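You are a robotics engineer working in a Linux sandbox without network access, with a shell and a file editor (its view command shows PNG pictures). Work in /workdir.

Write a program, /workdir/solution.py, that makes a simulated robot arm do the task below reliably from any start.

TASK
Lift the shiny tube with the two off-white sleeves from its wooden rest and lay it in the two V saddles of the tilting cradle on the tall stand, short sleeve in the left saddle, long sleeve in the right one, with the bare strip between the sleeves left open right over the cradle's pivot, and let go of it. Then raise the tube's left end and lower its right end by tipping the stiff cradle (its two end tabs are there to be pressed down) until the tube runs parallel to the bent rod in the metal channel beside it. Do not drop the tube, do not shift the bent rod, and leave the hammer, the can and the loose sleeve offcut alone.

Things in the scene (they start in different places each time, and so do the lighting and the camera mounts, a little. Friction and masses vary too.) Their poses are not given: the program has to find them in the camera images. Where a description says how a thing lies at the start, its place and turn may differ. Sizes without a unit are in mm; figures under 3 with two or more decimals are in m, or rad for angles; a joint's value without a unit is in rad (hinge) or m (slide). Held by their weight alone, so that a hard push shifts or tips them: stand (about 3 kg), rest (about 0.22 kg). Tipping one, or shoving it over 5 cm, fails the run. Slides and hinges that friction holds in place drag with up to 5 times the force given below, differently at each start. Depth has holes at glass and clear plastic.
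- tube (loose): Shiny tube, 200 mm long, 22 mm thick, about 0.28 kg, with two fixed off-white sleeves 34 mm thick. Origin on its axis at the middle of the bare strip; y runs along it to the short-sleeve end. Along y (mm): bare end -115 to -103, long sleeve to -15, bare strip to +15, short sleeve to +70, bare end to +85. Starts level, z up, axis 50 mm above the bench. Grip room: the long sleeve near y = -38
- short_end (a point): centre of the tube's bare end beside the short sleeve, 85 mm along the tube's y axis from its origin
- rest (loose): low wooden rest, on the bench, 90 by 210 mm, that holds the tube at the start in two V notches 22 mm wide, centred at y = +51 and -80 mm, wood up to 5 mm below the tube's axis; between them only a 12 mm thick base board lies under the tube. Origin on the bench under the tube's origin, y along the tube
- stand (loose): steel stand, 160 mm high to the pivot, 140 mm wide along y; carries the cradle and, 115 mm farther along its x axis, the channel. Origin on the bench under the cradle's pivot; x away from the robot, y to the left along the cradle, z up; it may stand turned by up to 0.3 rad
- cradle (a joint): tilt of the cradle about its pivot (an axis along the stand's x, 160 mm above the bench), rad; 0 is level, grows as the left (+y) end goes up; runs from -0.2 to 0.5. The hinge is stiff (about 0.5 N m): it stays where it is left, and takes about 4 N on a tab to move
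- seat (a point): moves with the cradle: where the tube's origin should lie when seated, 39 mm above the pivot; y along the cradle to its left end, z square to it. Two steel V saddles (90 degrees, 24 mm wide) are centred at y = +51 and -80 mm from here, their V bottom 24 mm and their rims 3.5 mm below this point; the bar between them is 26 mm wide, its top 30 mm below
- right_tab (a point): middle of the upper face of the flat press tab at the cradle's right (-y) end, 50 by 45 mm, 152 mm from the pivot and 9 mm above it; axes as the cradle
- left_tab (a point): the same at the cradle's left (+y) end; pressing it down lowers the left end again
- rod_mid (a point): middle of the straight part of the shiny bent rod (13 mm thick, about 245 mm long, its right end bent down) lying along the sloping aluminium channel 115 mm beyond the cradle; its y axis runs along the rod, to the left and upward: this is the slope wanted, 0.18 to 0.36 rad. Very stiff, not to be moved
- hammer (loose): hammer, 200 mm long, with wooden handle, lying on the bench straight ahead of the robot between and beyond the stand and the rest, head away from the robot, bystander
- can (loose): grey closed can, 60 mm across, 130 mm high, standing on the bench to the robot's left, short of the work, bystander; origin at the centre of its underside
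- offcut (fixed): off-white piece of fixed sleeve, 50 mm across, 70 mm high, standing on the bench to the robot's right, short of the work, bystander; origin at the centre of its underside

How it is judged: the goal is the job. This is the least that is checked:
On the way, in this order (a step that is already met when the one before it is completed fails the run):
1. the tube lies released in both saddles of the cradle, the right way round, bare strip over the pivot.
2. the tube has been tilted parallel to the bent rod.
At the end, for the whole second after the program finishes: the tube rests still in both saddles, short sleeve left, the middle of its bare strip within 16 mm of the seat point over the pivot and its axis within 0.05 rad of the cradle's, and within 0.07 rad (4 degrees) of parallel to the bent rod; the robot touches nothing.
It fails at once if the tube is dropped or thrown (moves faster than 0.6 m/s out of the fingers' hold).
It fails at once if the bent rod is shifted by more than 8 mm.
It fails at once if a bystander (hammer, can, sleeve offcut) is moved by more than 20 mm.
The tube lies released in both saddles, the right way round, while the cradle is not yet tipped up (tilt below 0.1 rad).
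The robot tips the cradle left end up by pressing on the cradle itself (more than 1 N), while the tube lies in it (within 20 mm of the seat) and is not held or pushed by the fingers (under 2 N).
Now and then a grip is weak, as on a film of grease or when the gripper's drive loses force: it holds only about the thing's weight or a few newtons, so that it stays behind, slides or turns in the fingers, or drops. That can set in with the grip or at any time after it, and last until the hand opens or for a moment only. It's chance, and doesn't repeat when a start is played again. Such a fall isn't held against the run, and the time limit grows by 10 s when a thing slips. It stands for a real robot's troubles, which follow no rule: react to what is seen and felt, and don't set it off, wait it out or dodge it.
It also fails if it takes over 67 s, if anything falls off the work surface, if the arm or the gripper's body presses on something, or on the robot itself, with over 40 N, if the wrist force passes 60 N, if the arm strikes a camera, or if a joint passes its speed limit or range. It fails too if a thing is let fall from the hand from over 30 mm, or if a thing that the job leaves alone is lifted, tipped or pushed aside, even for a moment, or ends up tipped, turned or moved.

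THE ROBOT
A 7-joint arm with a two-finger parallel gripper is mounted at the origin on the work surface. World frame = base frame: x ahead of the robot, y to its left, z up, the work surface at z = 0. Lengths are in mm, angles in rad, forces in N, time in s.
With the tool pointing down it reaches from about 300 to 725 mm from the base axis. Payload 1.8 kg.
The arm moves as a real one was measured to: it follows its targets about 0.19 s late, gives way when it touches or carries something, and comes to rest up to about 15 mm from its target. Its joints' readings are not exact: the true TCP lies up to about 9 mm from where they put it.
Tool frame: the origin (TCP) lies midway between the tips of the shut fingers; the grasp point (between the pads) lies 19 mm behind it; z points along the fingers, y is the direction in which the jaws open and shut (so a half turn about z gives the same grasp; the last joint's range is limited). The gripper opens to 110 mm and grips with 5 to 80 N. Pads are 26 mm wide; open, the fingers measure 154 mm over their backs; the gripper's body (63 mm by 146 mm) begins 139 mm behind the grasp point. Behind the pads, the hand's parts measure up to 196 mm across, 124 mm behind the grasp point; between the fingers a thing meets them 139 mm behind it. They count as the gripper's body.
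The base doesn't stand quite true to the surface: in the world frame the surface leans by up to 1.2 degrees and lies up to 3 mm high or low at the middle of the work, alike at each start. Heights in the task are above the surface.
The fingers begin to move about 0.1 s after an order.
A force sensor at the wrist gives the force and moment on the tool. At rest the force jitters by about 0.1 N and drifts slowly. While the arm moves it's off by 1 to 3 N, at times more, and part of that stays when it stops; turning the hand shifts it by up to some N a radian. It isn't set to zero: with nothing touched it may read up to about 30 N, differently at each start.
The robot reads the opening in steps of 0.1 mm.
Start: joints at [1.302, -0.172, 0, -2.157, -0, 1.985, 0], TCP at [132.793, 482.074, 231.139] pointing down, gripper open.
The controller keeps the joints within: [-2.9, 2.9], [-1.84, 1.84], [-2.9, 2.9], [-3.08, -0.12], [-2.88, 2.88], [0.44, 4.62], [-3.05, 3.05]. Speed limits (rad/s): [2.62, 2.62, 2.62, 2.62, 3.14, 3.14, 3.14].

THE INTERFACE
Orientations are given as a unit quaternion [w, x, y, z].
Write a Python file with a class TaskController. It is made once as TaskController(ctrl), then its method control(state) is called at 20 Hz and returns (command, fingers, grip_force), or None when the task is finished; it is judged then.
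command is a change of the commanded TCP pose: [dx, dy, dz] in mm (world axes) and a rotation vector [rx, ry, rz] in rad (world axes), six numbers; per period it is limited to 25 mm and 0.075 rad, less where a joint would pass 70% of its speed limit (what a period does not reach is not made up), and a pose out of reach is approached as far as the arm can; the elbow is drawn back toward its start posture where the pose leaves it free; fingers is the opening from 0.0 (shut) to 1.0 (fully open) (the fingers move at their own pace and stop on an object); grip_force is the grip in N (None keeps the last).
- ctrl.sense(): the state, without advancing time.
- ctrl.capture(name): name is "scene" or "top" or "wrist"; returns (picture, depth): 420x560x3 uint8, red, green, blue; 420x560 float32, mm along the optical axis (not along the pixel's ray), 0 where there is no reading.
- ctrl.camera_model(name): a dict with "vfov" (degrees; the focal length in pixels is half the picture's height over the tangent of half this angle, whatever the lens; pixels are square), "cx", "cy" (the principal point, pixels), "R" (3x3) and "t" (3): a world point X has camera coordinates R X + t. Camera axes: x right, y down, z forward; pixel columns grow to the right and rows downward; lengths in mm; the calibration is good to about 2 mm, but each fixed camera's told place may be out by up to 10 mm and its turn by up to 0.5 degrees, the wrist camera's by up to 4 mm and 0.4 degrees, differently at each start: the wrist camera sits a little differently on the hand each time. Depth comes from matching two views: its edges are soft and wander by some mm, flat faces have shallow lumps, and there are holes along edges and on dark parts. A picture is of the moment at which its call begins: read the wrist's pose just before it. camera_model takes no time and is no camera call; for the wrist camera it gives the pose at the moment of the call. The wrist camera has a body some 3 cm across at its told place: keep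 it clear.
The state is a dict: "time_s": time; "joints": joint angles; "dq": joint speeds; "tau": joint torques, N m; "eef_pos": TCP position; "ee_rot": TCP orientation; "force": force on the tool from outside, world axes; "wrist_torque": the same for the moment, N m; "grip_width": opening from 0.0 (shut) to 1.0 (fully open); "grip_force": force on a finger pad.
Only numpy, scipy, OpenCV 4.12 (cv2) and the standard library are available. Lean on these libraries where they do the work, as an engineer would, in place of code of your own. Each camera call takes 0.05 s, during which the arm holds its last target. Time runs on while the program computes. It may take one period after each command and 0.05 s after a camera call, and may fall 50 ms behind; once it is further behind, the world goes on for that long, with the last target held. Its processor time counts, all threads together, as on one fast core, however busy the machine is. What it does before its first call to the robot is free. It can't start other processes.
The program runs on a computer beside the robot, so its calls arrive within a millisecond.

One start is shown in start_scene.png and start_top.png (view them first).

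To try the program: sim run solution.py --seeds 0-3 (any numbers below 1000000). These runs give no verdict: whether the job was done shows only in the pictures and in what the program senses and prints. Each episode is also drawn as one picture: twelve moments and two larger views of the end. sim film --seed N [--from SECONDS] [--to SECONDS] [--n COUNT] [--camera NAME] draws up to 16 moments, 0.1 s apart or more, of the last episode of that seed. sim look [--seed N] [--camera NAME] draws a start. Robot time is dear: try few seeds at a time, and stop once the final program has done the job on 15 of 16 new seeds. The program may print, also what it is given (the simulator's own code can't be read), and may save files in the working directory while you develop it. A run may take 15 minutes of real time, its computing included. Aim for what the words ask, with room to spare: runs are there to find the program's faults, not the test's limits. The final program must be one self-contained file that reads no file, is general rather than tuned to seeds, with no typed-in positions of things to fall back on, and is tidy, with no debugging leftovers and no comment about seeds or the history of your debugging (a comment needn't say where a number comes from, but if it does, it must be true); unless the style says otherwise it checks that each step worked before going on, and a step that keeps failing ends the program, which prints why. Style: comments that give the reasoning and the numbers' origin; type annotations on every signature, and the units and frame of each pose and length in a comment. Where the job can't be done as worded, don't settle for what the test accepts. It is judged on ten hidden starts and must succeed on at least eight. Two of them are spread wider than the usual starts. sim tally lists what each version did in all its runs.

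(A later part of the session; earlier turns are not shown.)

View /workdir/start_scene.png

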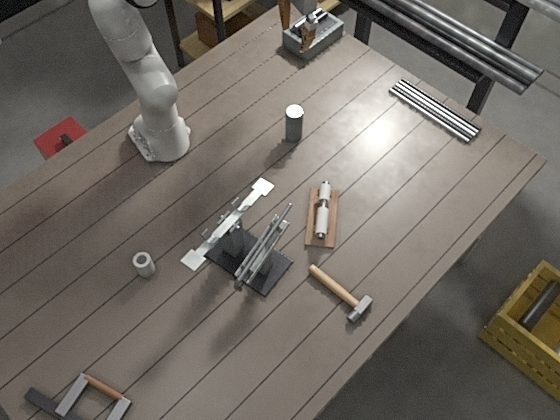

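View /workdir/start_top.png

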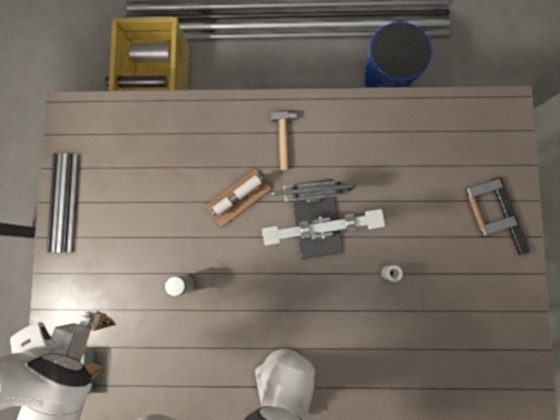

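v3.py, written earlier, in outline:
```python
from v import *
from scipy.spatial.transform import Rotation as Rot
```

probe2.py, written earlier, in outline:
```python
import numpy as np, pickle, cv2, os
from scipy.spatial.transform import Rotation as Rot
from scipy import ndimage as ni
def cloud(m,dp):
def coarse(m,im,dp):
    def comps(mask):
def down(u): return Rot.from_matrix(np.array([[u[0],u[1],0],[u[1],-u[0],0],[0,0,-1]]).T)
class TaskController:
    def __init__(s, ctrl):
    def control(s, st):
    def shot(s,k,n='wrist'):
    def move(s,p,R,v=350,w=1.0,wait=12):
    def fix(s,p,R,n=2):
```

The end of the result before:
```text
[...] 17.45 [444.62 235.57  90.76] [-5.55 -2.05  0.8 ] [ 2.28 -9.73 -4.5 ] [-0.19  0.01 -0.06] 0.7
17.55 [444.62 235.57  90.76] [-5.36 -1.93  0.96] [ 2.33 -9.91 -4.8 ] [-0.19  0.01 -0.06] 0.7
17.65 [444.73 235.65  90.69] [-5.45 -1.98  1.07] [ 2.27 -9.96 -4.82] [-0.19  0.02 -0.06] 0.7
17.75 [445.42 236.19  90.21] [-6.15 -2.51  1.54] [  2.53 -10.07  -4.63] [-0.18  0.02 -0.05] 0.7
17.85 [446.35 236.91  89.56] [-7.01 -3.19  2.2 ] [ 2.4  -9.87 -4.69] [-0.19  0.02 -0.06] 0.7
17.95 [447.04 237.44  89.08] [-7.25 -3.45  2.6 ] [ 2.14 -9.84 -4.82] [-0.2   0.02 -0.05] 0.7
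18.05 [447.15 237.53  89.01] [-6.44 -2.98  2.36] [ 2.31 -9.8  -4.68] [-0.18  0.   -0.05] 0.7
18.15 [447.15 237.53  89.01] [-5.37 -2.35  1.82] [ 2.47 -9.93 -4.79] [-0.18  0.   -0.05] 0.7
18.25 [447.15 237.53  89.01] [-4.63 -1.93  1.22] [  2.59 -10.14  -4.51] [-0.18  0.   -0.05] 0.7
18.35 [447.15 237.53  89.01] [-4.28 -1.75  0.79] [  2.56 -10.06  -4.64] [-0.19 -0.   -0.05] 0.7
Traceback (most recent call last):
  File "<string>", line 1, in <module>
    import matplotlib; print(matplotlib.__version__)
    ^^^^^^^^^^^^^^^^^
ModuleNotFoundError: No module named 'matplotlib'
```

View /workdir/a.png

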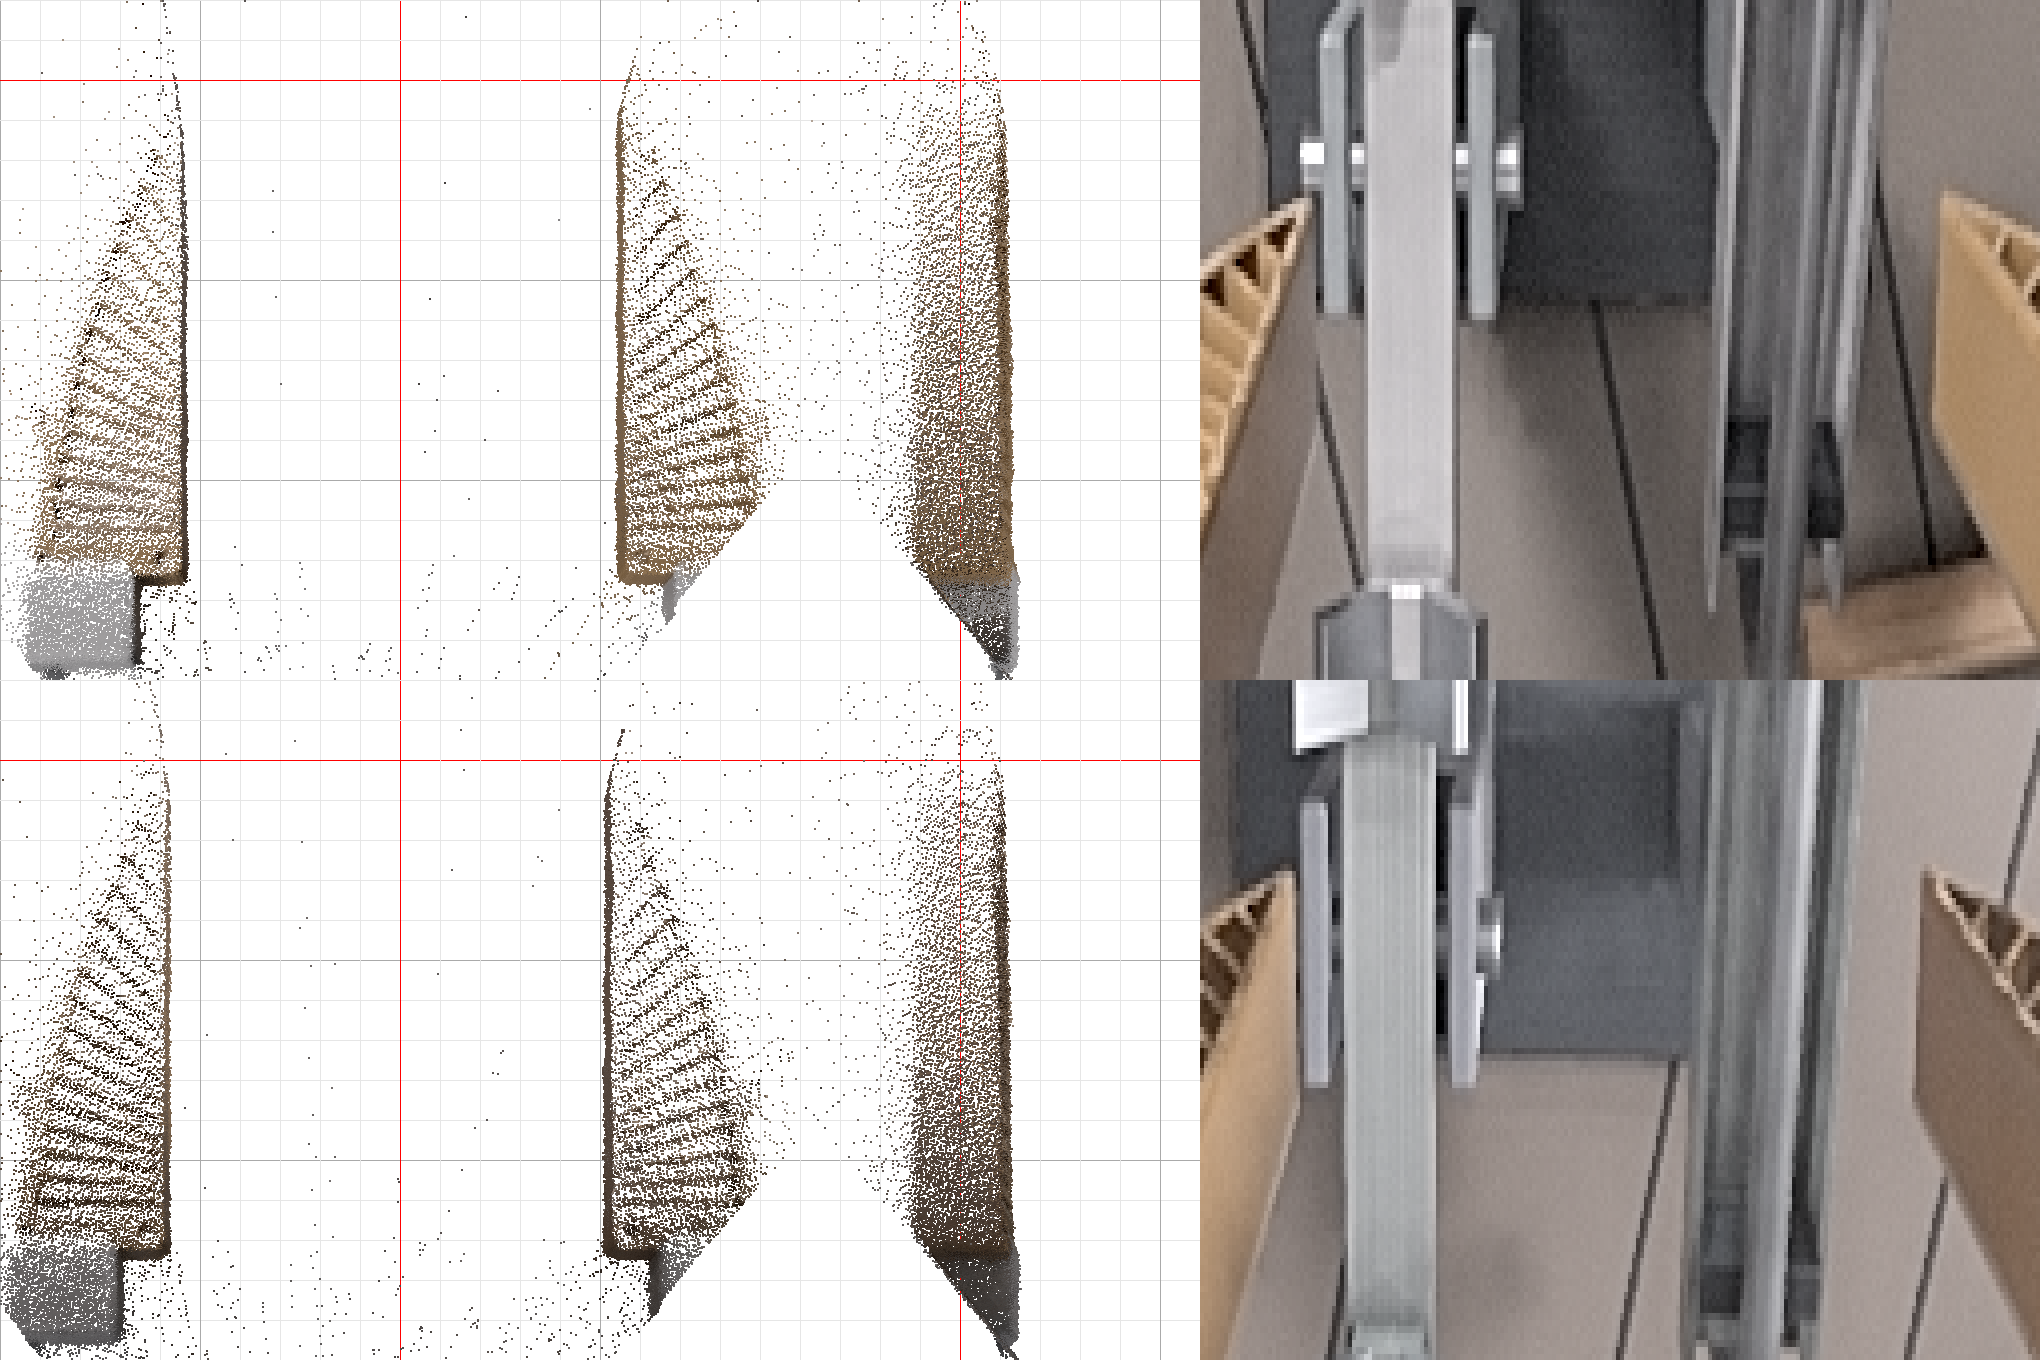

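```bash
cd /workdir; cat > v4.py <<'E'
from v3 import *
from probe2 import coarse
out=[]
for f in ['q523','q544']:
    log,sh=pickle.load(open(f'data/{f}.pk','rb'))
    cr,tb=coarse(*sh['top'][:3]); u=cr[2]; B=np.array([[u[1],-u[0],0],[u[0],u[1],0],[0,0,1]])
    for k in ['s2','s4']:
        m,im,dp,st=sh[k]; W=cloud(m,dp)[dp>0]; c=(im[dp>0][:,::-1]*.7).astype(np.uint8)
        T=W[abs(W[:,2])<20]
        for t in (8,4,3):
            A=np.c_[T[:,:2],np.ones(len(T))]; cc=np.linalg.lstsq(A,T[:,2],rcond=None)[0]; T=T[abs(T[:,2]-A@cc)<t]
        print(f,k,cc*[1000,1000,1])
        P=(W-np.r_[cr[1],0])@B.T; k1=(abs(P[:,0])<40)&(P[:,2]<215); k2=(P[:,0]>70)&(P[:,0]<170)&(P[:,2]<235); k3=(P[:,2]>100)&(P[:,2]<225)
        col=cv2.applyColorMap(np.clip((P[:,2]-120)*2.5,0,255).astype(np.uint8)[:,None],cv2.COLORMAP_TURBO)[:,0]
        out.append(np.hstack([np.vstack([scat(P[k1][:,1:],c[k1],(-190,190),(130,210),2.5),scat(P[k2][:,1:],c[k2],(-190,190),(100,220),2.5)]),scat(P[k3][:,[1,0]],col[k3],(-190,190),(-45,155),2.5)]))
cv2.imwrite('a.png',np.vstack(out))
out=[]
for f in ['q523','q544']:
    log,sh=pickle.load(open(f'data/{f}.pk','rb'))
    cr,tb=coarse(*sh['top'][:3]); u=tb[2]; B=np.array([[u[1],-u[0],0],[u[0],u[1],0],[0,0,1]])
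    for k in ['t1','t3','t5']:
        m,im,dp,st=sh[k]; W=cloud(m,dp)[dp>0]; c=(im[dp>0][:,::-1]*.7).astype(np.uint8)
        P=(W-np.r_[tb[1],0])@B.T; k1=(abs(P[:,0])<50)&(P[:,2]<85)&(P[:,2]>25); k2=k1&(abs(P[:,1]+25)<15)
        out.append(np.hstack([scat(P[k1][:,1:],c[k1],(-120,120),(20,90),3.5),scat(P[k1][:,[1,0]],c[k1],(-120,120),(-35,35),3.5),scat(P[k2][:,[0,2]],c[k2],(-35,35),(20,90),3.5)]))
cv2.imwrite('b.png',np.vstack(out))
E
python3 v4.py
```

View /workdir/a.png

View /workdir/b.png

```text
q523 s2 [ 25.87 -18.43  -2.34]
q523 s4 [ 24.89 -18.61  -3.04]
q544 s2 [ 21.05 -26.36  -9.64]
q544 s4 [ 20.33 -26.11 -10.16]
```

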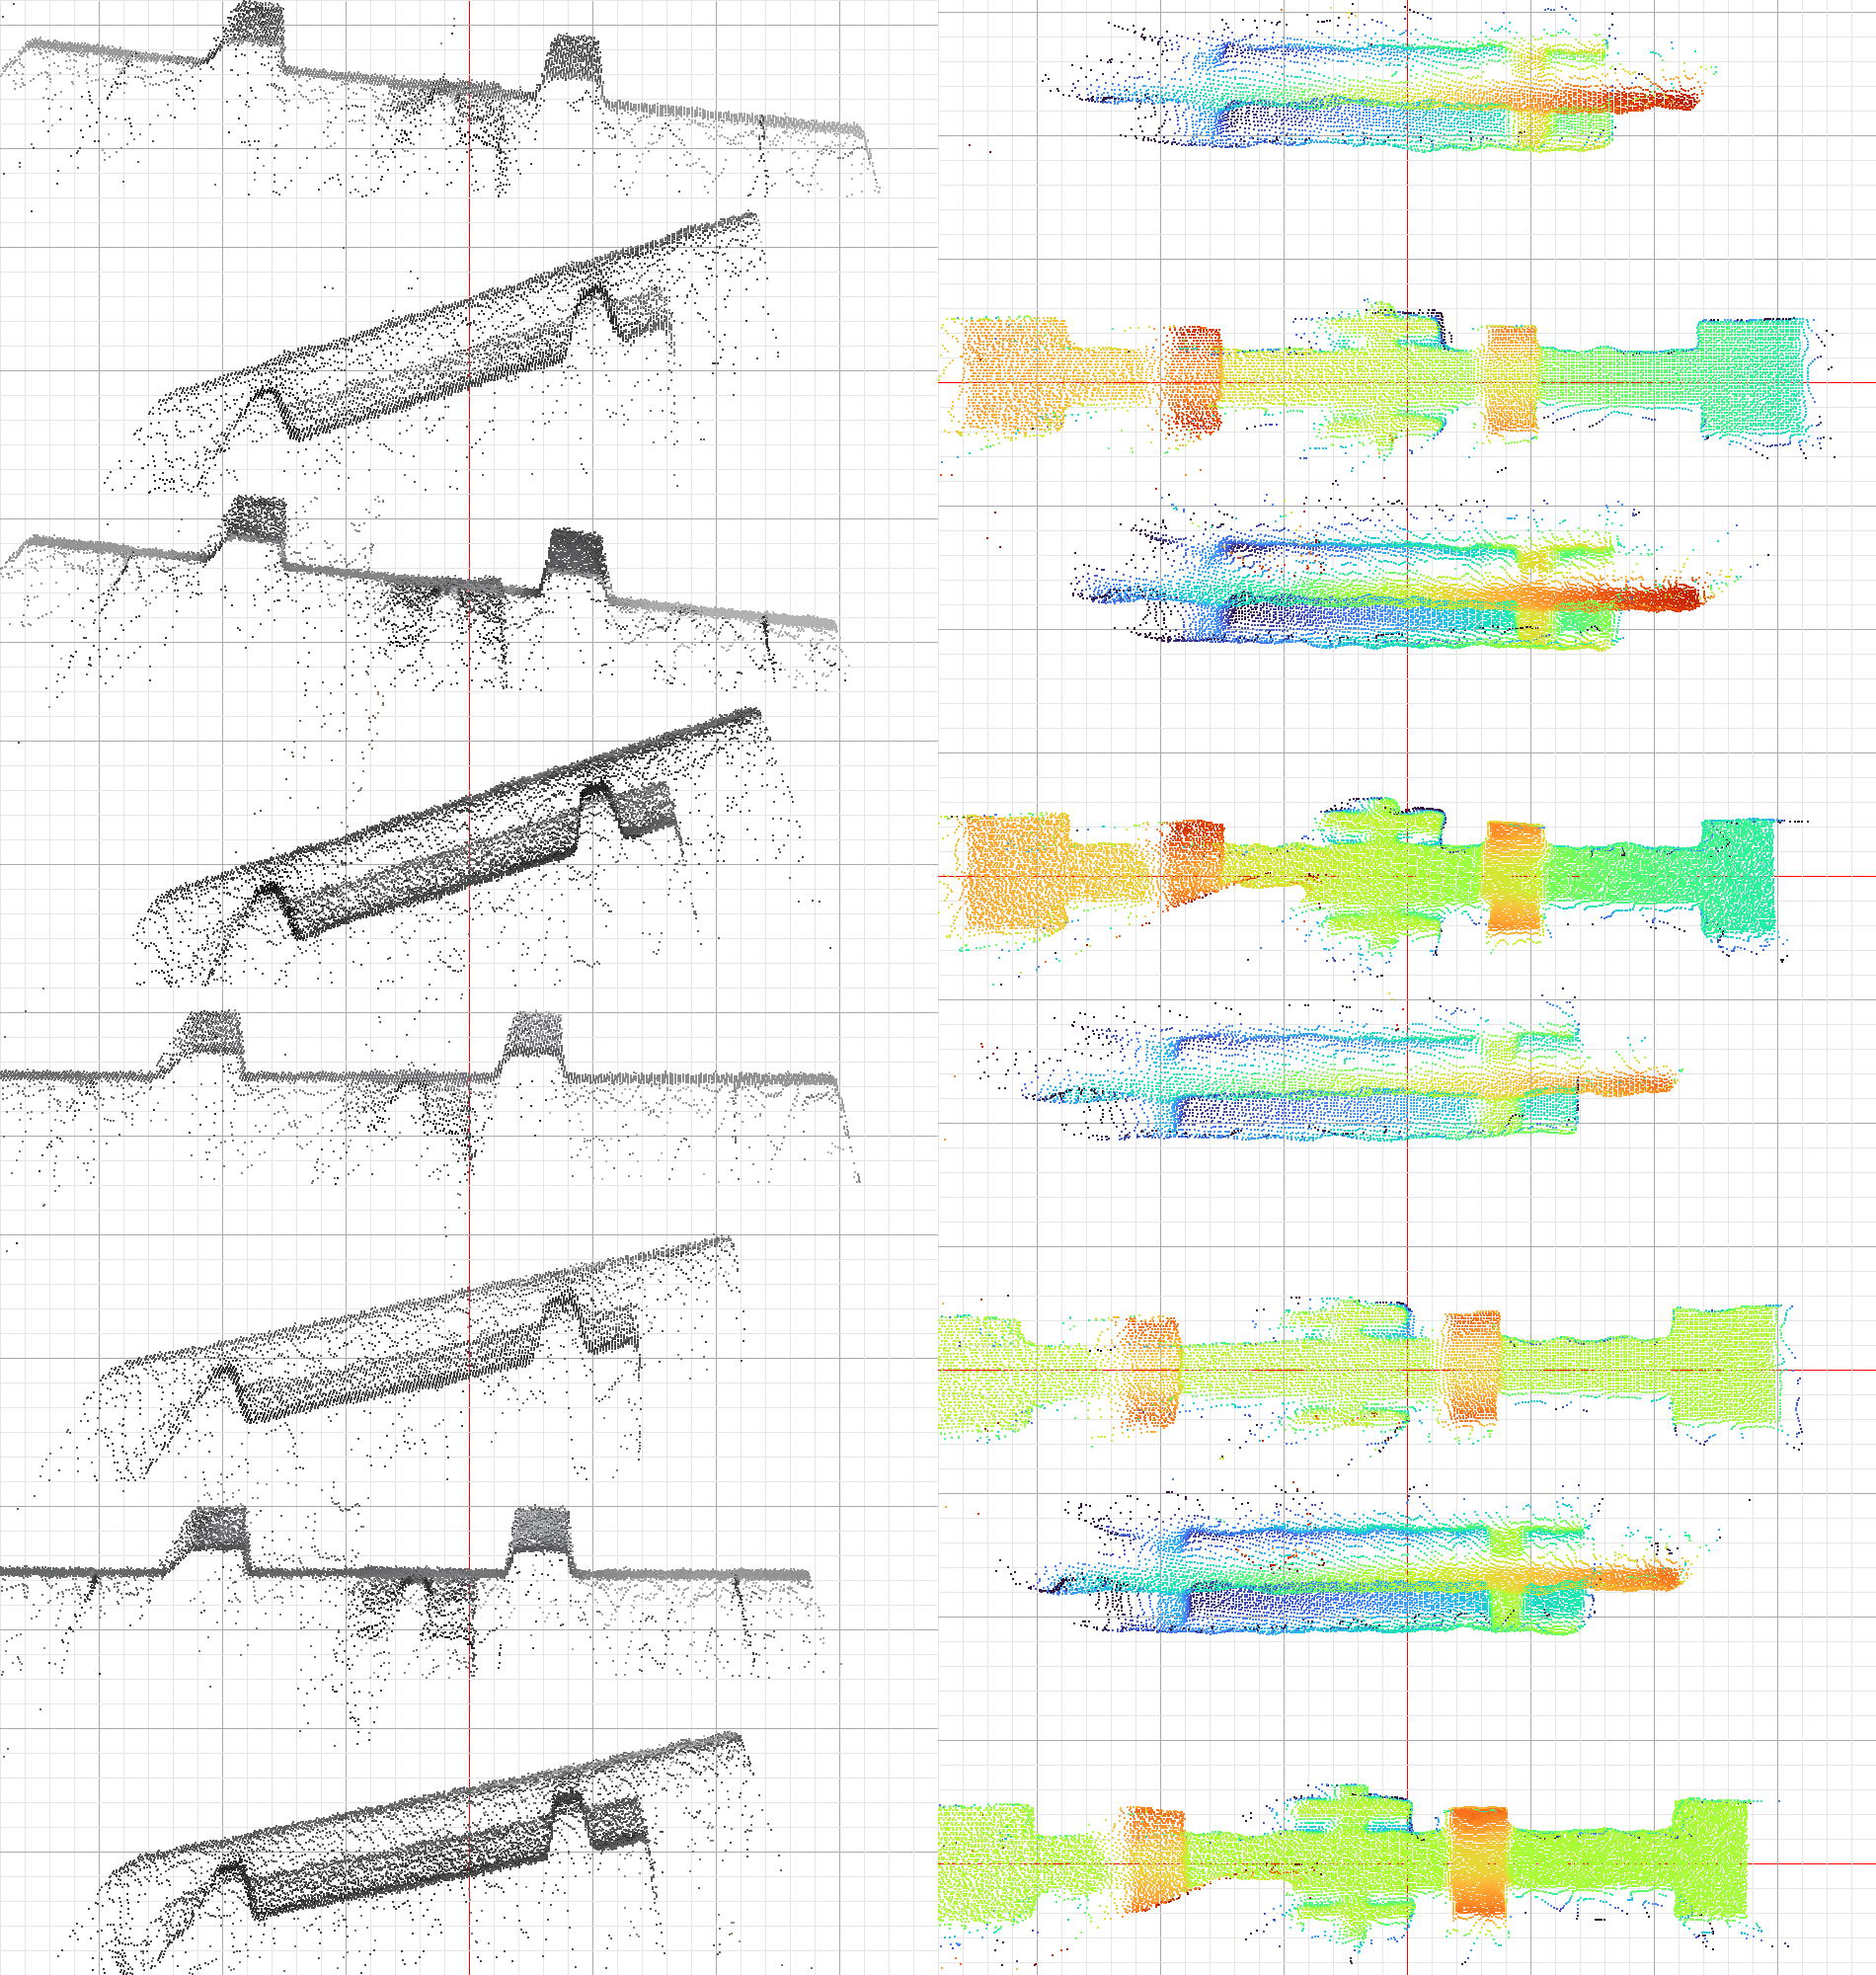

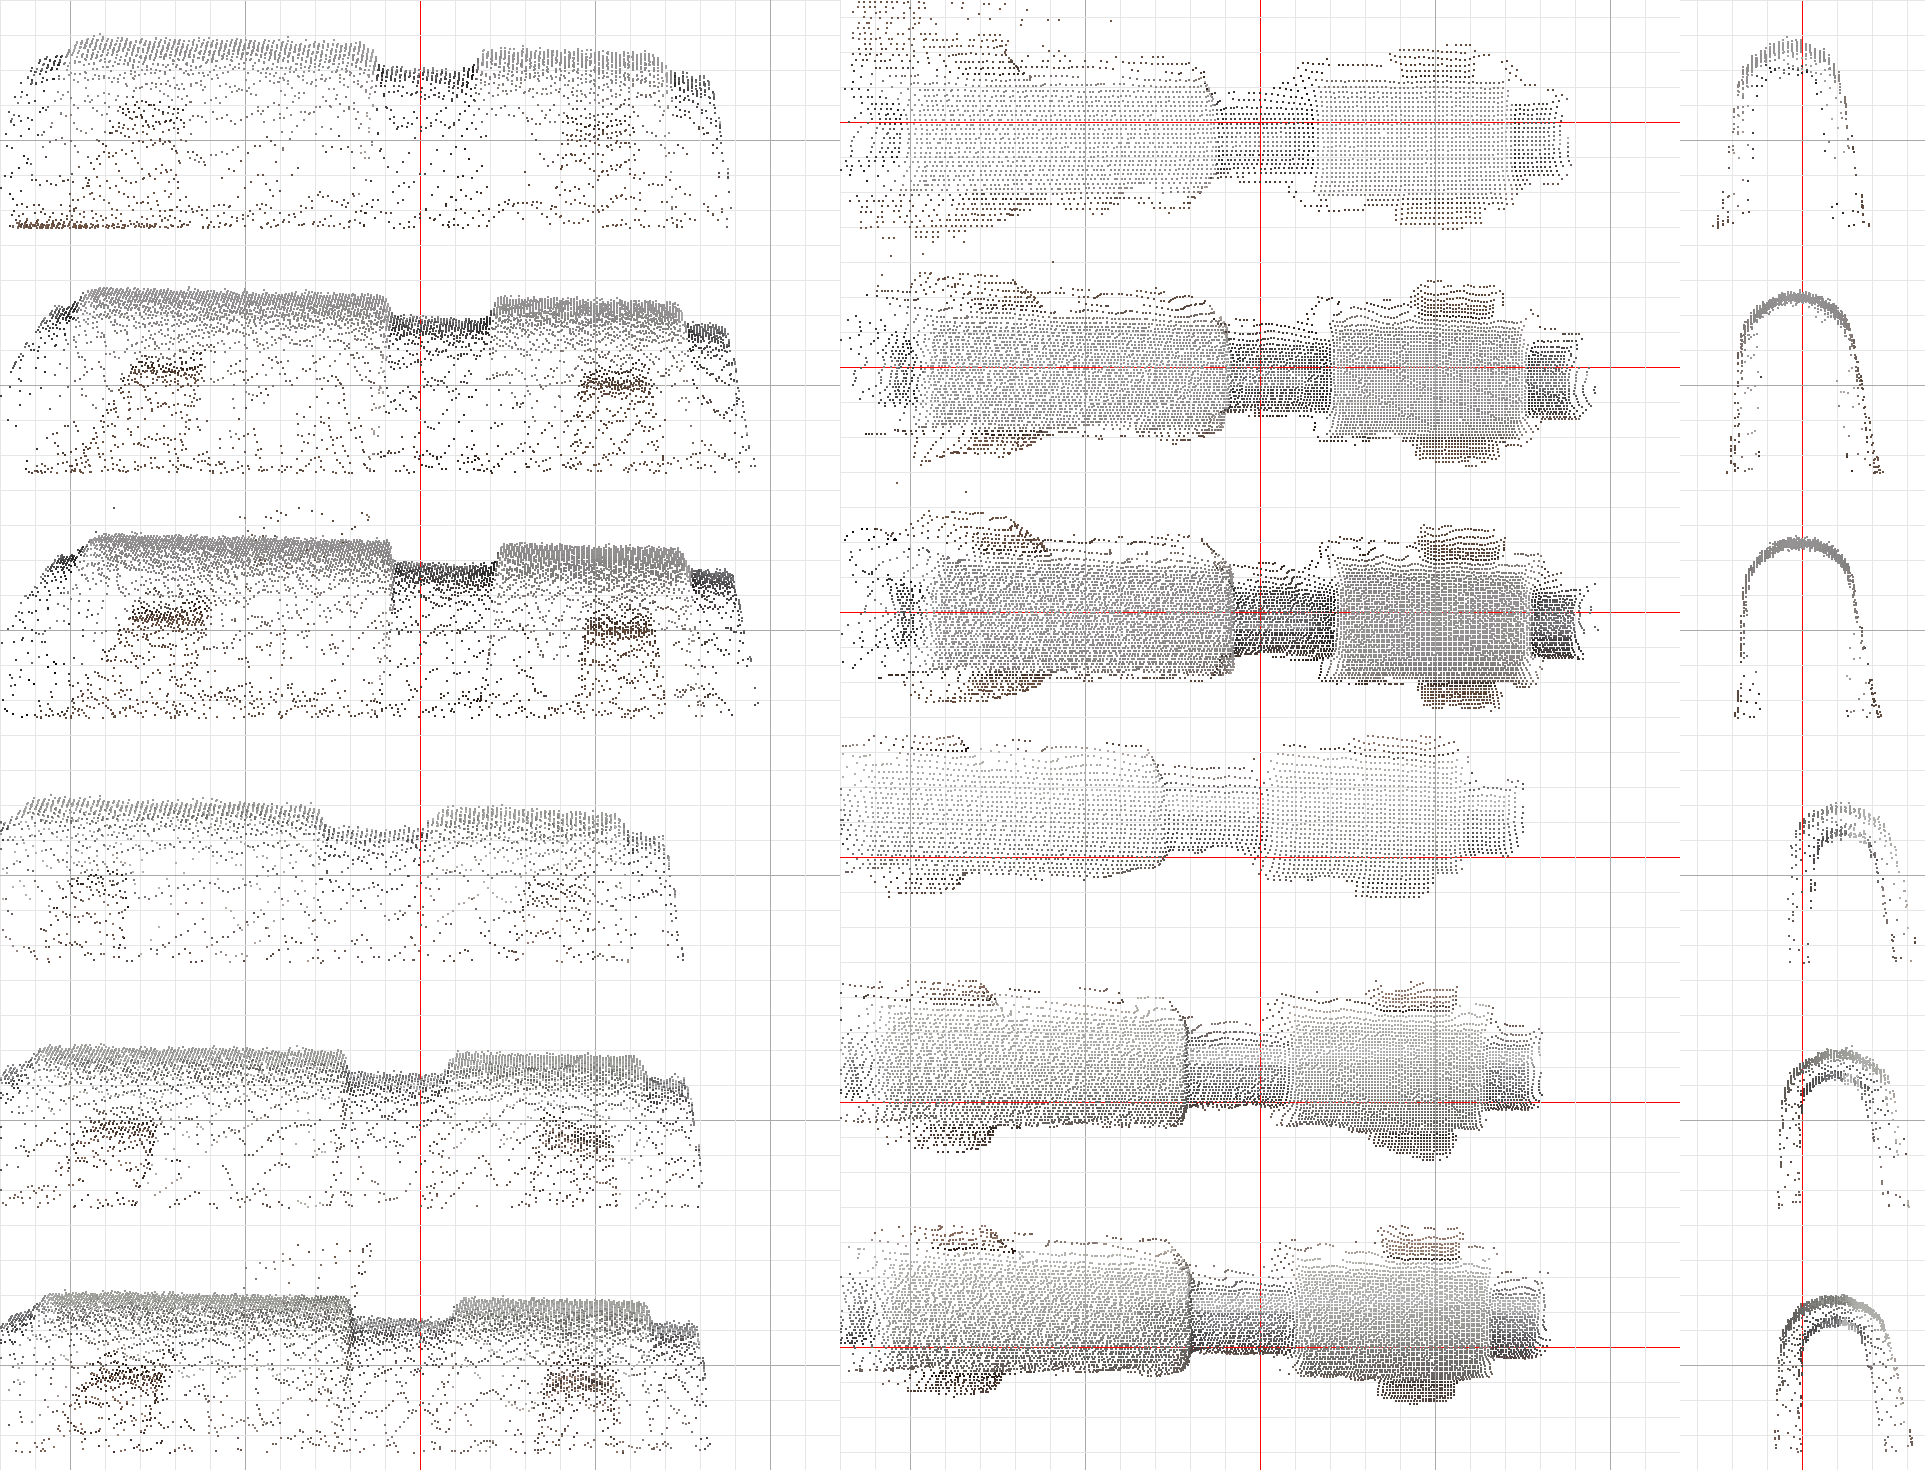

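```bash
cd /workdir; cat > part1.py <<'E'
"""Lay the sleeved tube in the cradle, then tip the cradle until the tube is parallel to the rod.

A fixed camera finds the stand and the tube roughly; the wrist camera measures each again from
close by, so that the errors of the camera mounts and of the joint readings mostly cancel.

Lengths are in mm, angles in rad, forces in N, times in s. A Pose is a 4x4 matrix that takes points
from the named frame to the world frame, unless its comment names another. The frames are:
  tool    origin at the TCP, z along the fingers, y along the jaws' travel, x toward the camera
  tube    origin in the middle of the bare strip, y along the axis to the short sleeve
  stand   origin on the cradle's pivot, x along the pivot away from the robot, y left, z up
  cradle  the stand frame turned about x by the cradle's tilt
"""
from __future__ import annotations

from collections import deque
from dataclasses import dataclass
from typing import Any, Callable, Generator

import cv2
import numpy as np
from scipy import ndimage, optimize, stats
from scipy.spatial.transform import Rotation

Array = np.ndarray
Pose = np.ndarray
Command = tuple[Array, float, float]
Steps = Generator[Command, None, Any]

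# Sizes from the task description. Tube frame, mm:
SLEEVE_RADIUS, BARE_RADIUS = 17.0, 11.0
SLEEVES = ((-103.0, -15.0), (15.0, 70.0))
TUBE_ENDS = (-115.0, 85.0)
# Cradle frame, mm:
SEAT_Z, TOP_Z = 39.0, 9.0  # the seated tube's axis; the top face of the bar and the tabs
SADDLES_Y, SADDLE_WIDTH = (-80.0, 51.0), 24.0
BAR_WIDTH, TAB_WIDTH, TAB_END = 26.0, 50.0, 174.5
ROD_X = 115.0
PIVOT_HEIGHT = 160.0  # above the bench
# Tool frame, mm:
PAD_DEPTH, PAD_WIDTH, FULL_OPENING = 19.0, 26.0, 110.0

# Where things are looked for, world x and y, mm: the bench within the arm's reach.
WORK_MIN, WORK_MAX = np.array([200.0, -560.0]), np.array([860.0, 560.0])
UP = np.array([0.0, 0.0, 1.0])


class Failure(Exception):
    """A step cannot be done; the text says why."""


# ---------------------------------------------------------------------------------- geometry

def unit(vector: Array) -> Array:
    return vector / np.linalg.norm(vector)


def wrap(angle: float) -> float:
    return (angle + np.pi) % (2 * np.pi) - np.pi


def shift(x: float = 0.0, y: float = 0.0, z: float = 0.0) -> Pose:
    pose = np.eye(4)
    pose[:3, 3] = x, y, z
    return pose


def turn(axis: str, angle: float) -> Pose:
    pose = np.eye(4)
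    pose[:3, :3] = Rotation.from_euler(axis, angle).as_matrix()
    return pose


def frame(origin: Array, y_axis: Array, up: Array = UP) -> Pose:
    """The pose at `origin` (mm) with this y axis, and its z axis as near to `up` as can be."""
    y = unit(y_axis)
    x = unit(np.cross(y, up))
    pose = shift(*origin)
    pose[:3, :3] = np.column_stack([x, y, np.cross(x, y)])
    return pose


def local(pose: Pose, points: Array) -> Array:
    """World points (mm) in the frame of `pose`."""
    return (points - pose[:3, 3]) @ pose[:3, :3]


def difference(goal: Pose, start: Pose) -> Array:
    """The move from `start` to `goal`: mm and a rotation vector, both in world axes."""
    rotation = Rotation.from_matrix(goal[:3, :3] @ start[:3, :3].T)
    return np.r_[goal[:3, 3] - start[:3, 3], rotation.as_rotvec()]


def moved(pose: Pose, move: Array) -> Pose:
    """`pose` after a move in the form that `difference` returns."""
    result = shift(*(pose[:3, 3] + move[:3]))
    result[:3, :3] = Rotation.from_rotvec(move[3:]).as_matrix() @ pose[:3, :3]
    return result


def slope(stand: Pose, direction: Array) -> float:
    """How far a world direction rises toward the stand's left, rad."""
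    return float(np.arctan2(direction @ stand[:3, 2], direction @ stand[:3, 1]))


# Hand pointing down with the camera toward +y: the tool frame in the tube or stand frame.
HAND_DOWN = frame(np.zeros(3), np.array([1.0, 0.0, 0.0]), -UP)


# -------------------------------------------------------------------------------- perception

@dataclass
class View:
    """One picture as a point cloud; the arrays are indexed by pixel."""
    points: Array   # world frame, mm
    normals: Array  # world axes, toward the camera
    valid: Array    # has a depth reading
    smooth: Array   # ... and lies away from the soft depth edges
    pale: Array     # brightness (0..255) of colourless pixels, 0 for wood and for the fingers


def make_view(picture: Array, depth: Array, model: dict[str, Any]) -> View:
    """Unproject a picture; `depth` is in mm along the optical axis."""
    depth = cv2.medianBlur(depth, 3)  # fills single-pixel holes
    kernel = np.ones((3, 3), np.uint8)
    focal = depth.shape[0] / 2 / np.tan(np.radians(model["vfov"]) / 2)
    # A surface that falls by over 6 pixel widths across 3 pixels is a blurred edge.
    smooth = cv2.morphologyEx(depth, cv2.MORPH_GRADIENT, kernel) < 6 * depth / focal
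    rows, columns = np.indices(depth.shape, dtype=np.float32)
    rays = np.dstack([(columns - model["cx"]) / focal, (rows - model["cy"]) / focal,
                      np.ones_like(depth)])
    points = (rays * depth[..., None]).astype(np.float32)
    points = cv2.transform(points, np.c_[model["R"].T, -model["R"].T @ model["t"]])
    normals = np.cross(cv2.Sobel(points, -1, 0, 1, ksize=5), cv2.Sobel(points, -1, 1, 0, ksize=5))
    normals /= np.linalg.norm(normals, axis=2, keepdims=True) + 1e-9
    _, saturation, brightness = cv2.split(cv2.cvtColor(picture, cv2.COLOR_RGB2HSV))
    return View(points, normals, depth > 0, smooth, np.where(saturation < 60, brightness, 0))


def fit_bench(view: View) -> Pose:
    """A world pose on the bench whose z axis is the bench's normal."""
    points = view.points[::4, ::4][view.valid[::4, ::4]].astype(float)
    inside = np.all((points[:, :2] > WORK_MIN) & (points[:, :2] < WORK_MAX), axis=1)
    points = points[inside & (np.abs(points[:, 2]) < 35)]
    if len(points) < 300:
        raise Failure("the bench is not in view")
    for band in (10.0, 6.0, 4.0):  # mm; each round sheds more of the low things on the bench
        centre = points.mean(axis=0)
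        normal = np.linalg.eigh(np.cov(points.T))[1][:, 0]
        points = points[np.abs((points - centre) @ normal) < band]
    normal *= np.sign(normal[2])
    return frame(centre, np.cross(normal, [1.0, 0.0, 0.0]), normal)


def heights(view: View) -> tuple[Array, Array]:
    """Each pixel's height above the bench (mm), and whether it lies in the work area."""
    xy = view.points[..., :2]
    inside = view.valid & np.all((xy > WORK_MIN) & (xy < WORK_MAX), axis=2)
    return local(fit_bench(view), view.points)[..., 2], inside


def spot_stand(view: View) -> Pose | None:
    """The stand frame from a fixed camera, good to about 25 mm.

    The cradle is the only thing 350 mm long and narrow at the pivot's height.
    """
    height, inside = heights(view)
    mask = inside & (np.abs(height - PIVOT_HEIGHT - TOP_Z) < 50)
    labels, count = ndimage.label(ndimage.binary_closing(mask))
    for label in range(1, count + 1):
        blob = mask & (labels == label)
        if blob.sum() < 200:
            continue
        points = view.points[blob].astype(float)
        axis = np.r_[np.linalg.eigh(np.cov(points[:, :2].T))[1][:, 1], 0.0]
        pose = frame(points.mean(axis=0), axis * np.sign(axis[1]))
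        low, high = np.percentile(local(pose, points), [1, 99], axis=0)
        if 295 < high[1] - low[1] < 385 and high[0] - low[0] < 100:
            return pose @ shift(y=(low[1] + high[1]) / 2, z=PIVOT_HEIGHT - height[blob].mean())
    return None


def on_sleeve(y: Array) -> Array:
    """Which of these places along the tube (tube y, mm) a sleeve covers."""
    return np.any([(y > start) & (y < end) for start, end in SLEEVES], axis=0)


def on_tube(y: Array) -> Array:
    return (y > TUBE_ENDS[0]) & (y < TUBE_ENDS[1])


def spot_tube(view: View) -> tuple[float, Pose]:
    """The likeliest tube frame on the rest or the bench from a fixed camera, and its score (0..1).

    A plan of the pale, raised surfaces is matched at every heading against the two sleeves.
    """
    cell = 4.0  # mm; a little more than a fixed camera's pixel
    height, inside = heights(view)
    raised = inside & (height > 17) & (height < 85)
    bench_brightness = np.median(view.pale[inside & (view.pale > 0)])
    whiteness = np.clip((view.pale[raised] / bench_brightness - 1.0) / 0.35, 0, 1)
    points = view.points[raised]
    plan = np.zeros(((WORK_MAX - WORK_MIN) / cell).astype(int) + 1, np.float32)
    np.maximum.at(plan, tuple(((points[:, :2] - WORK_MIN) / cell).astype(int).T), whiteness)
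    plan = cv2.morphologyEx(plan, cv2.MORPH_CLOSE, np.ones((2, 2), np.uint8))
    dx, dy = (np.indices((65, 65)) - 32) * cell
    best = (-1.0, np.zeros(2), 0.0)
    for heading in np.arange(0, 2 * np.pi, np.pi / 24):
        along = dx * np.cos(heading) + dy * np.sin(heading)
        across = np.abs(dx * np.sin(heading) - dy * np.cos(heading))
        sleeves = on_sleeve(along) & (across < SLEEVE_RADIUS - 3)
        around = on_tube(along) & (across < 2 * SLEEVE_RADIUS) & ~sleeves
        template = (sleeves / sleeves.sum() - around / around.sum()).astype(np.float32)
        _, score, _, (column, row) = cv2.minMaxLoc(cv2.filter2D(plan, -1, template))
        if score > best[0]:
            best = (score, WORK_MIN + (np.array([row, column]) + 0.5) * cell, heading)
    score, xy, heading = best
    near = np.linalg.norm(points[:, :2] - xy, axis=1) < 60
    crest = np.percentile(points[near, 2], 90) if near.any() else 0.0
    axis = np.array([np.cos(heading), np.sin(heading), 0.0])
    return score, frame(np.r_[xy, crest - SLEEVE_RADIUS], axis)


def radial(points: Array, origin: Array, axis: Array) -> tuple[Array, Array]:
    """Distance from, and place along, the line through `origin` (all mm, world frame)."""
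    along = (points - origin) @ axis
    return np.linalg.norm(points - origin - along[:, None] * axis, axis=1), along


def fit_tube(view: View, near: Array, reach: float) -> Pose | None:
    """The tube frame from a wrist picture, sought within `reach` (mm) of the world point `near`.

    One sleeve radius behind the surface, all points of the sleeves fall on one line, the axis.
    The steps between sleeve and bare metal then give the place along it and the way round.
    """
    keep = view.smooth & (view.pale > 0)
    points, normals = view.points[keep].astype(float), view.normals[keep].astype(float)
    keep = np.linalg.norm(points - near, axis=1) < reach
    points, normals = points[keep], normals[keep]
    # Level faces (bench, bar, tabs) say nothing about the axis and would swamp the vote.
    votes = (points - SLEEVE_RADIUS * normals)[np.abs(normals[:, 2]) < 0.95]
    if len(votes) < 200:
        return None
    random = np.random.default_rng(0)
    votes = random.permutation(votes)[:1500]
    starts, ends = votes[random.integers(len(votes), size=(2, 400))]
    apart = np.linalg.norm(ends - starts, axis=1) > 20
    if not apart.any():
        return None
    lines = [(start, unit(end - start)) for start, end in zip(starts[apart], ends[apart])]
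    origin, axis = max(lines, key=lambda line: np.sum(radial(votes, *line)[0] < 3))

    def refine(pose: Pose, chosen: Array, radius: Array | float) -> Pose:
        x, y, z = local(pose, points[chosen]).T
        p = optimize.least_squares(
            lambda p: np.hypot(x - p[0] - p[2] * y, z - p[1] - p[3] * y) - radius,
            np.zeros(4), loss="cauchy", f_scale=0.7, x_scale=[1, 1, 0.01, 0.01], max_nfev=15).x
        return frame(pose[:3, :3] @ [p[0], 0, p[1]] + pose[:3, 3], pose[:3, :3] @ [p[2], 1, p[3]])

    def shells(pose: Pose, band: float) -> tuple[Array, Array, Array]:
        """Points within `band` (mm) of the sleeve and bare surfaces, and their tube y."""
        distance, along = radial(points, pose[:3, 3], pose[:3, 1])
        outward = points - pose[:3, 3] - along[:, None] * pose[:3, 1]
        facing = np.sum(outward * normals, axis=1) > 0.9 * distance
        return (facing & (np.abs(distance - SLEEVE_RADIUS) < band),
                facing & (np.abs(distance - BARE_RADIUS) < band), along)

    pose = frame(origin, axis)
    for band in (3.5, 2.0):
        sleeve = shells(pose, band)[0]
        if sleeve.sum() < 300:
            return None
        pose = refine(pose, sleeve, SLEEVE_RADIUS)

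    sleeve, bare, along = shells(pose, 2.0)
    edges = np.arange(-300.0, 301.0, 2.0)
    places = edges[1:] - 1.0
    # Each 2 mm slice counts once it has a few points, however near the camera it is.
    seen_sleeve, seen_bare = (np.minimum(np.histogram(along[shell], edges)[0] / 12, 1)
                              for shell in (sleeve, bare))
    offsets = np.arange(-200.0, 200.0)
    scores = []
    for way in (1, -1):
        y = way * (places - offsets[:, None])
        agreement = (np.where(on_sleeve(y), 1, -1) @ seen_sleeve
                     + np.where(on_tube(y) & ~on_sleeve(y), 1, -1) @ seen_bare)
        scores.append(ndimage.gaussian_filter1d(agreement, 2.0))
    reverse, index = np.unravel_index(np.argmax(scores), (2, len(offsets)))
    if scores[reverse][index] < 40:  # under 80 mm of the tube's pattern
        return None
    pose = pose @ shift(y=offsets[index]) @ turn("z", np.pi * reverse)
    sleeve, _, along = shells(pose, 2.0)
    return refine(pose, sleeve & on_sleeve(along), SLEEVE_RADIUS)


def fit_cradle(view: View, guess: Pose) -> tuple[Pose, float] | None:
    """The stand frame and the cradle's tilt (rad) from a wrist picture of the empty cradle."""
    up = fit_bench(view)[:3, 2]
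    stand = frame(guess[:3, 3], np.cross(up, guess[:3, 0]), up)
    points = view.points[view.smooth & (view.pale > 0)].astype(float)
    x, y, z = local(stand, points).T
    points = points[(np.abs(x) < 55) & (np.abs(y) < 210) & (np.abs(z) < 85)]
    if len(points) < 1000:
        return None

    # The top face of the bar and the tabs is the plane that holds the most points.
    x, y, z = local(stand, points).T
    edges = np.arange(-40.0, 60.0, 2.0)
    tilts = np.arange(-0.25, 0.55, 0.01)
    counts = [np.histogram(z * np.cos(tilt) - y * np.sin(tilt), edges)[0] for tilt in tilts]
    row, column = np.unravel_index(np.argmax(counts), np.shape(counts))
    top = np.abs(z * np.cos(tilts[row]) - y * np.sin(tilts[row]) - edges[column] - 1.0) < 2.5
    rise, level = np.polyfit(y[top], z[top], 1)
    tilt = float(np.arctan(rise))
    cradle = stand @ shift(z=level) @ turn("x", tilt) @ shift(z=-TOP_Z)

    # Its midline, from those 8 mm slices that show the whole width of the bar or of a tab.
    x, y, z = local(cradle, points[top]).T
    middles = []
    for place in np.arange(-190.0, 190.0, 8.0):
        cut = x[np.abs(y - place) < 4]
        if len(cut) > 30:
            low, high = np.percentile(cut, [2, 98])
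            if min(abs(high - low + 4 - width) for width in (BAR_WIDTH, TAB_WIDTH)) < 7:
                middles.append((place, (low + high) / 2))
    if len(middles) < 10:
        return None
    skew, side = stats.siegelslopes(*np.transpose(middles)[::-1])
    cradle = cradle @ shift(x=side) @ turn("z", -np.arctan(skew))

    # The saddles stand 6 to 27 mm above the top face and fix the place along the cradle.
    x, y, z = local(cradle, points).T
    y = y[(np.abs(x) < 21) & (z > TOP_Z + 8) & (z < SEAT_Z)]
    misses = []
    for saddle in SADDLES_Y:
        cut = y[np.abs(y - saddle) < 50]
        if len(cut) < 50:
            return None
        cut = cut[np.abs(cut - np.median(cut)) < 0.7 * SADDLE_WIDTH]
        misses.append(np.percentile(cut, [5, 95]).mean() - saddle)
    if abs(misses[0] - misses[1]) > 8:
        return None
    return cradle @ shift(y=np.mean(misses)) @ turn("x", -tilt), tilt


def fit_rod(view: View, stand: Pose) -> float | None:
    """The rod's slope in the stand frame (rad): its crest is the highest line over the channel."""
    x, y, z = local(stand, view.points[view.smooth & (view.pale > 0)].astype(float)).T
    z = z - 0.27 * y  # shears out the middle of the slope's range, so that a slice is about level
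    keep = (np.abs(x - ROD_X) < 20) & (np.abs(z) < 50)
    y, z = y[keep], z[keep]
    crest = []
    for place in np.arange(-85.0, 110.0, 8.0):  # the straight part, short of both ends
        cut = np.sort(z[np.abs(y - place) < 4])
        if len(cut) > 15:
            crest.append((place, cut[-15:].mean()))
    if len(crest) < 12:
        return None
    y, z = np.transpose(crest)
    rise, level = stats.siegelslopes(z, y)
    if np.median(np.abs(z - level - rise * y)) > 1.5:
        return None
    return float(np.arctan(rise + 0.27))


def camera_side_error(view: View, tool: Pose) -> float:
    """How far (mm, tool y) the wrist camera sees things beside their true place.

    The open fingers' flat inner faces lie evenly about the TCP, so their seen middle is the error.
    """
    x, y, z = local(tool, view.points[view.smooth]).T
    across = np.abs(view.normals[view.smooth] @ tool[:3, 1]) > 0.9
    faces = across & (np.abs(x) < 10) & (z > -100) & (z < -20)
    sides = [y[faces & (np.abs(y - side * FULL_OPENING / 2) < 10)] for side in (-1, 1)]
    if min(map(len, sides)) < 30:
        return 0.0
    return float(np.median(sides[0]) + np.median(sides[1])) / 2

E
cat > t1.py <<'E'
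from part1 import *
import pickle,time
np.set_printoptions(precision=3,suppress=True,linewidth=200)
def V(s): return make_view(s[1],s[2],s[0])
def T(st):
    p=shift(*st['eef_pos']); p[:3,:3]=Rotation.from_quat(st['ee_rot'],scalar_first=True).as_matrix(); return p
def pp(p): return None if p is None else (p[:3,3].round(1),p[:3,1])
for k in range(8):
    d=pickle.load(open(f'data/p{k}.pk','rb'))
    for n in['top','scene']:
        t=time.process_time(); v=V(d[n]); t1=time.process_time(); s,p=spot_tube(v)
        print(k,n,fit_bench(v)[:3,2],pp(spot_stand(v)),round(s,2),pp(p),round(t1-t,3),round(time.process_time()-t1,3))
    print(camera_side_error(V(d['wrist']),T(d['st'])))
for f in['q523','q544']:
    log,sh=pickle.load(open(f'data/{f}.pk','rb')); v=V(sh['top']); S=spot_stand(v); tb=spot_tube(v)[1]; print(pp(S),pp(tb))
    for k in['s1','s2','s3','s4']:
        v=V(sh[k]); t=time.process_time(); r=fit_cradle(v,S); print(k,r and (pp(r[0]),r[1],fit_rod(v,r[0])),camera_side_error(v,T(sh[k][3])),time.process_time()-t, fit_tube(v,S[:3,3],150))
    for k in['t1','t2','t3','t4','t5']:
        v=V(sh[k]); t=time.process_time(); print(k,pp(fit_tube(v,tb[:3,3],150)),fit_bench(v)[:3,2],time.process_time()-t)
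E
python3 t1.py
```

```text
0 top [-0.015  0.     1.   ] (array([562.7, 168.9, 167.6]), array([0.247, 0.969, 0.   ])) 0.83 (array([ 650. , -134. ,   56.1]), array([0.259, 0.966, 0.   ])) 0.049 0.129
0 scene [-0.013 -0.006  1.   ] (array([551.8, 184.5, 162.8]), array([0.241, 0.97 , 0.   ])) 0.79 (array([ 634. , -122. ,   48.3]), array([0.259, 0.966, 0.   ])) 0.019 0.124
0.0
1 top [-0.01 -0.    1.  ] (array([523.2, 204.7, 164.6]), array([0.295, 0.955, 0.   ])) 0.79 (array([ 630., -162.,   53.]), array([-0.259,  0.966,  0.   ])) 0.047 0.388
1 scene [-0.005 -0.004  1.   ] (array([510.8, 211.2, 169.2]), array([0.287, 0.958, 0.   ])) 0.82 (array([ 610. , -158. ,   53.3]), array([-0.259,  0.966,  0.   ])) 0.013 0.131
0.33924011499056306
2 top [-0.011  0.008  1.   ] (array([ 451.1, -197.9,  163.5]), array([-0.044,  0.999,  0.   ])) 0.85 (array([554. , 134. ,  51.2]), array([0.259, 0.966, 0.   ])) 0.051 0.381
2 scene [-0.012  0.004  1.   ] (array([ 452.6, -187.8,  153.2]), array([-0.049,  0.999,  0.   ])) 0.71 (array([554. , 142. ,  39.1]), array([0.259, 0.966, 0.   ])) 0.011 0.13
0.0
3 top [-0.01  -0.006  1.   ] (array([543.7, -93.4, 156.1]), array([-0.279,  0.96 ,  0.   ])) 0.75 (array([446. , 274. ,  47.4]), array([-0.259,  0.966,  0.   ])) 0.062 0.37
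3 scene [-0.011 -0.003  1.   ] (array([554.5, -97.7, 157.5]), array([-0.261,  0.965,  0.   ])) 0.78 (array([450. , 266. ,  44.1]), array([-0.259,  0.966,  0.   ])) 0.011 0.128
-3.264814138526525
4 top [-0.008  0.002  1.   ] (array([514.5, 309.6, 151.3]), array([0.25 , 0.968, 0.   ])) 0.83 (array([578. , -94. ,  41.2]), array([0.259, 0.966, 0.   ])) 0.058 0.373
4 scene [-0.006  0.     1.   ] (array([507. , 311.3, 163.2]), array([0.244, 0.97 , 0.   ])) 0.8 (array([570., -94.,  51.]), array([0.259, 0.966, 0.   ])) 0.011 0.131
-0.5335447850579591
5 top [-0.01   0.002  1.   ] (array([ 428.9, -250.3,  152.2]), array([0.139, 0.99 , 0.   ])) 0.82 (array([450. , 222. ,  41.2]), array([0.609, 0.793, 0.   ])) 0.05 0.376
5 scene [-0.007  0.005  1.   ] (array([ 431. , -256.3,  165.7]), array([0.122, 0.993, 0.   ])) 0.76 (array([446. , 218. ,  47.5]), array([0.5  , 0.866, 0.   ])) 0.011 0.126
0.0
6 top [-0.016  0.003  1.   ] (array([ 423.2, -170.1,  160.1]), array([0.162, 0.987, 0.   ])) 0.84 (array([498. , 110. ,  49.2]), array([0., 1., 0.])) 0.043 0.38
6 scene [-0.006 -0.     1.   ] (array([ 422.3, -156.6,  169.9]), array([0.168, 0.986, 0.   ])) 0.73 (array([494. , 118. ,  56.3]), array([0., 1., 0.])) 0.011 0.124
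-1.49307311832057
7 top [-0.012  0.008  1.   ] (array([525.5, 197. , 160.9]), array([0.061, 0.998, 0.   ])) 0.79 (array([ 530. , -210. ,   53.2]), array([0., 1., 0.])) 0.048 0.382
7 scene [-0.016 -0.     1.   ] (array([534. , 207.1, 165.3]), array([0.074, 0.997, 0.   ])) 0.79 (array([ 534. , -202. ,   52.3]), array([0., 1., 0.])) 0.012 0.128
0.0
(array([523.2, 204.7, 164.6]), array([0.295, 0.955, 0.   ])) (array([ 630., -162.,   53.]), array([-0.259,  0.966,  0.   ]))
s1 ((array([523.4, 195.8, 166. ]), array([ 0.292,  0.956, -0.01 ])), -0.09366939871666523, 0.3142329092056051) 0.0 0.09715190199999935 None
s2 ((array([523.7, 196. , 165.9]), array([ 0.288,  0.958, -0.011])), -0.09376247988117545, 0.314971481836891) 0.0 0.13047580099999934 None
s3 ((array([521.6, 197.2, 165.4]), array([ 0.286,  0.958, -0.01 ])), -0.09426682714066931, 0.315897310922109) 0.0 0.12769142700000025 [[  0.96    0.267  -0.085 647.671]
 [ -0.281   0.914  -0.292 206.93 ]
 [  0.      0.304   0.953 172.182]
 [  0.      0.      0.      1.   ]]
s4 ((array([522.4, 196.6, 164.7]), array([ 0.285,  0.958, -0.011])), -0.09372191904142117, 0.31497233262594) 0.0 0.1302519310000001 [[ -0.96   -0.268  -0.084 635.022]
 [  0.281  -0.916  -0.287 167.015]
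 [  0.     -0.299   0.954 157.967]
 [  0.      0.      0.      1.   ]]
t1 (array([ 621.9, -181.9,   58.7]), array([-0.203,  0.979, -0.027])) [-0.013  0.028  1.   ] 0.18335239099999967
t2 (array([ 623.1, -177.3,   57.3]), array([-0.205,  0.978, -0.025])) [-0.014  0.026  1.   ] 0.05978510899999989
t3 (array([ 623.3, -177.2,   57.4]), array([-0.206,  0.978, -0.025])) [-0.014  0.026  1.   ] 0.06025991899999994
t4 (array([ 623.4, -176. ,   57. ]), array([-0.207,  0.978, -0.026])) [-0.015  0.025  1.   ] 0.06504827500000054
t5 (array([ 623.6, -176.3,   57.1]), array([-0.205,  0.978, -0.027])) [-0.015  0.025  1.   ] 0.0670523670000005
(array([543.7, -93.4, 156.1]), array([-0.279,  0.96 ,  0.   ])) (array([446. , 274. ,  47.4]), array([-0.259,  0.966,  0.   ]))
s1 ((array([ 551.6, -115.2,  164.7]), array([-0.264,  0.964, -0.031])), 0.026561687878028192, 0.23648482728419515) -3.1413165912410186 0.11310294200000115 None
s2 ((array([ 551.6, -115.4,  164.8]), array([-0.264,  0.964, -0.031])), 0.026484386664673964, 0.23945204319801994) -3.2482829577433527 0.11780613600000045 None
s3 ((array([ 550.8, -114. ,  163.6]), array([-0.265,  0.964, -0.031])), 0.026190132783132456, 0.24011266689362568) -3.1594617678840606 0.14164201200000015 None
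s4 ((array([ 551.8, -113.2,  163.9]), array([-0.269,  0.963, -0.031])), 0.026752382200075746, 0.23511505083913892) -3.2595747707232086 0.13884292200000026 None
t1 (array([451. , 247. ,  51.6]), array([-0.215,  0.976, -0.024])) [-0.032  0.019  0.999] 0.2055391370000006
t2 (array([448.1, 251.9,  51.4]), array([-0.22 ,  0.975, -0.019])) [-0.031  0.014  0.999] 0.06262588300000083
t3 (array([448. , 252.7,  51.4]), array([-0.224,  0.975, -0.019])) [-0.031  0.013  0.999] 0.06051566899999905
t4 (array([446.9, 254.2,  51.4]), array([-0.224,  0.974, -0.018])) [-0.03   0.012  0.999] 0.060289438999999945
t5 (array([447. , 253.8,  51.4]), array([-0.225,  0.974, -0.017])) [-0.03   0.012  0.999] 0.06280350300000137
```

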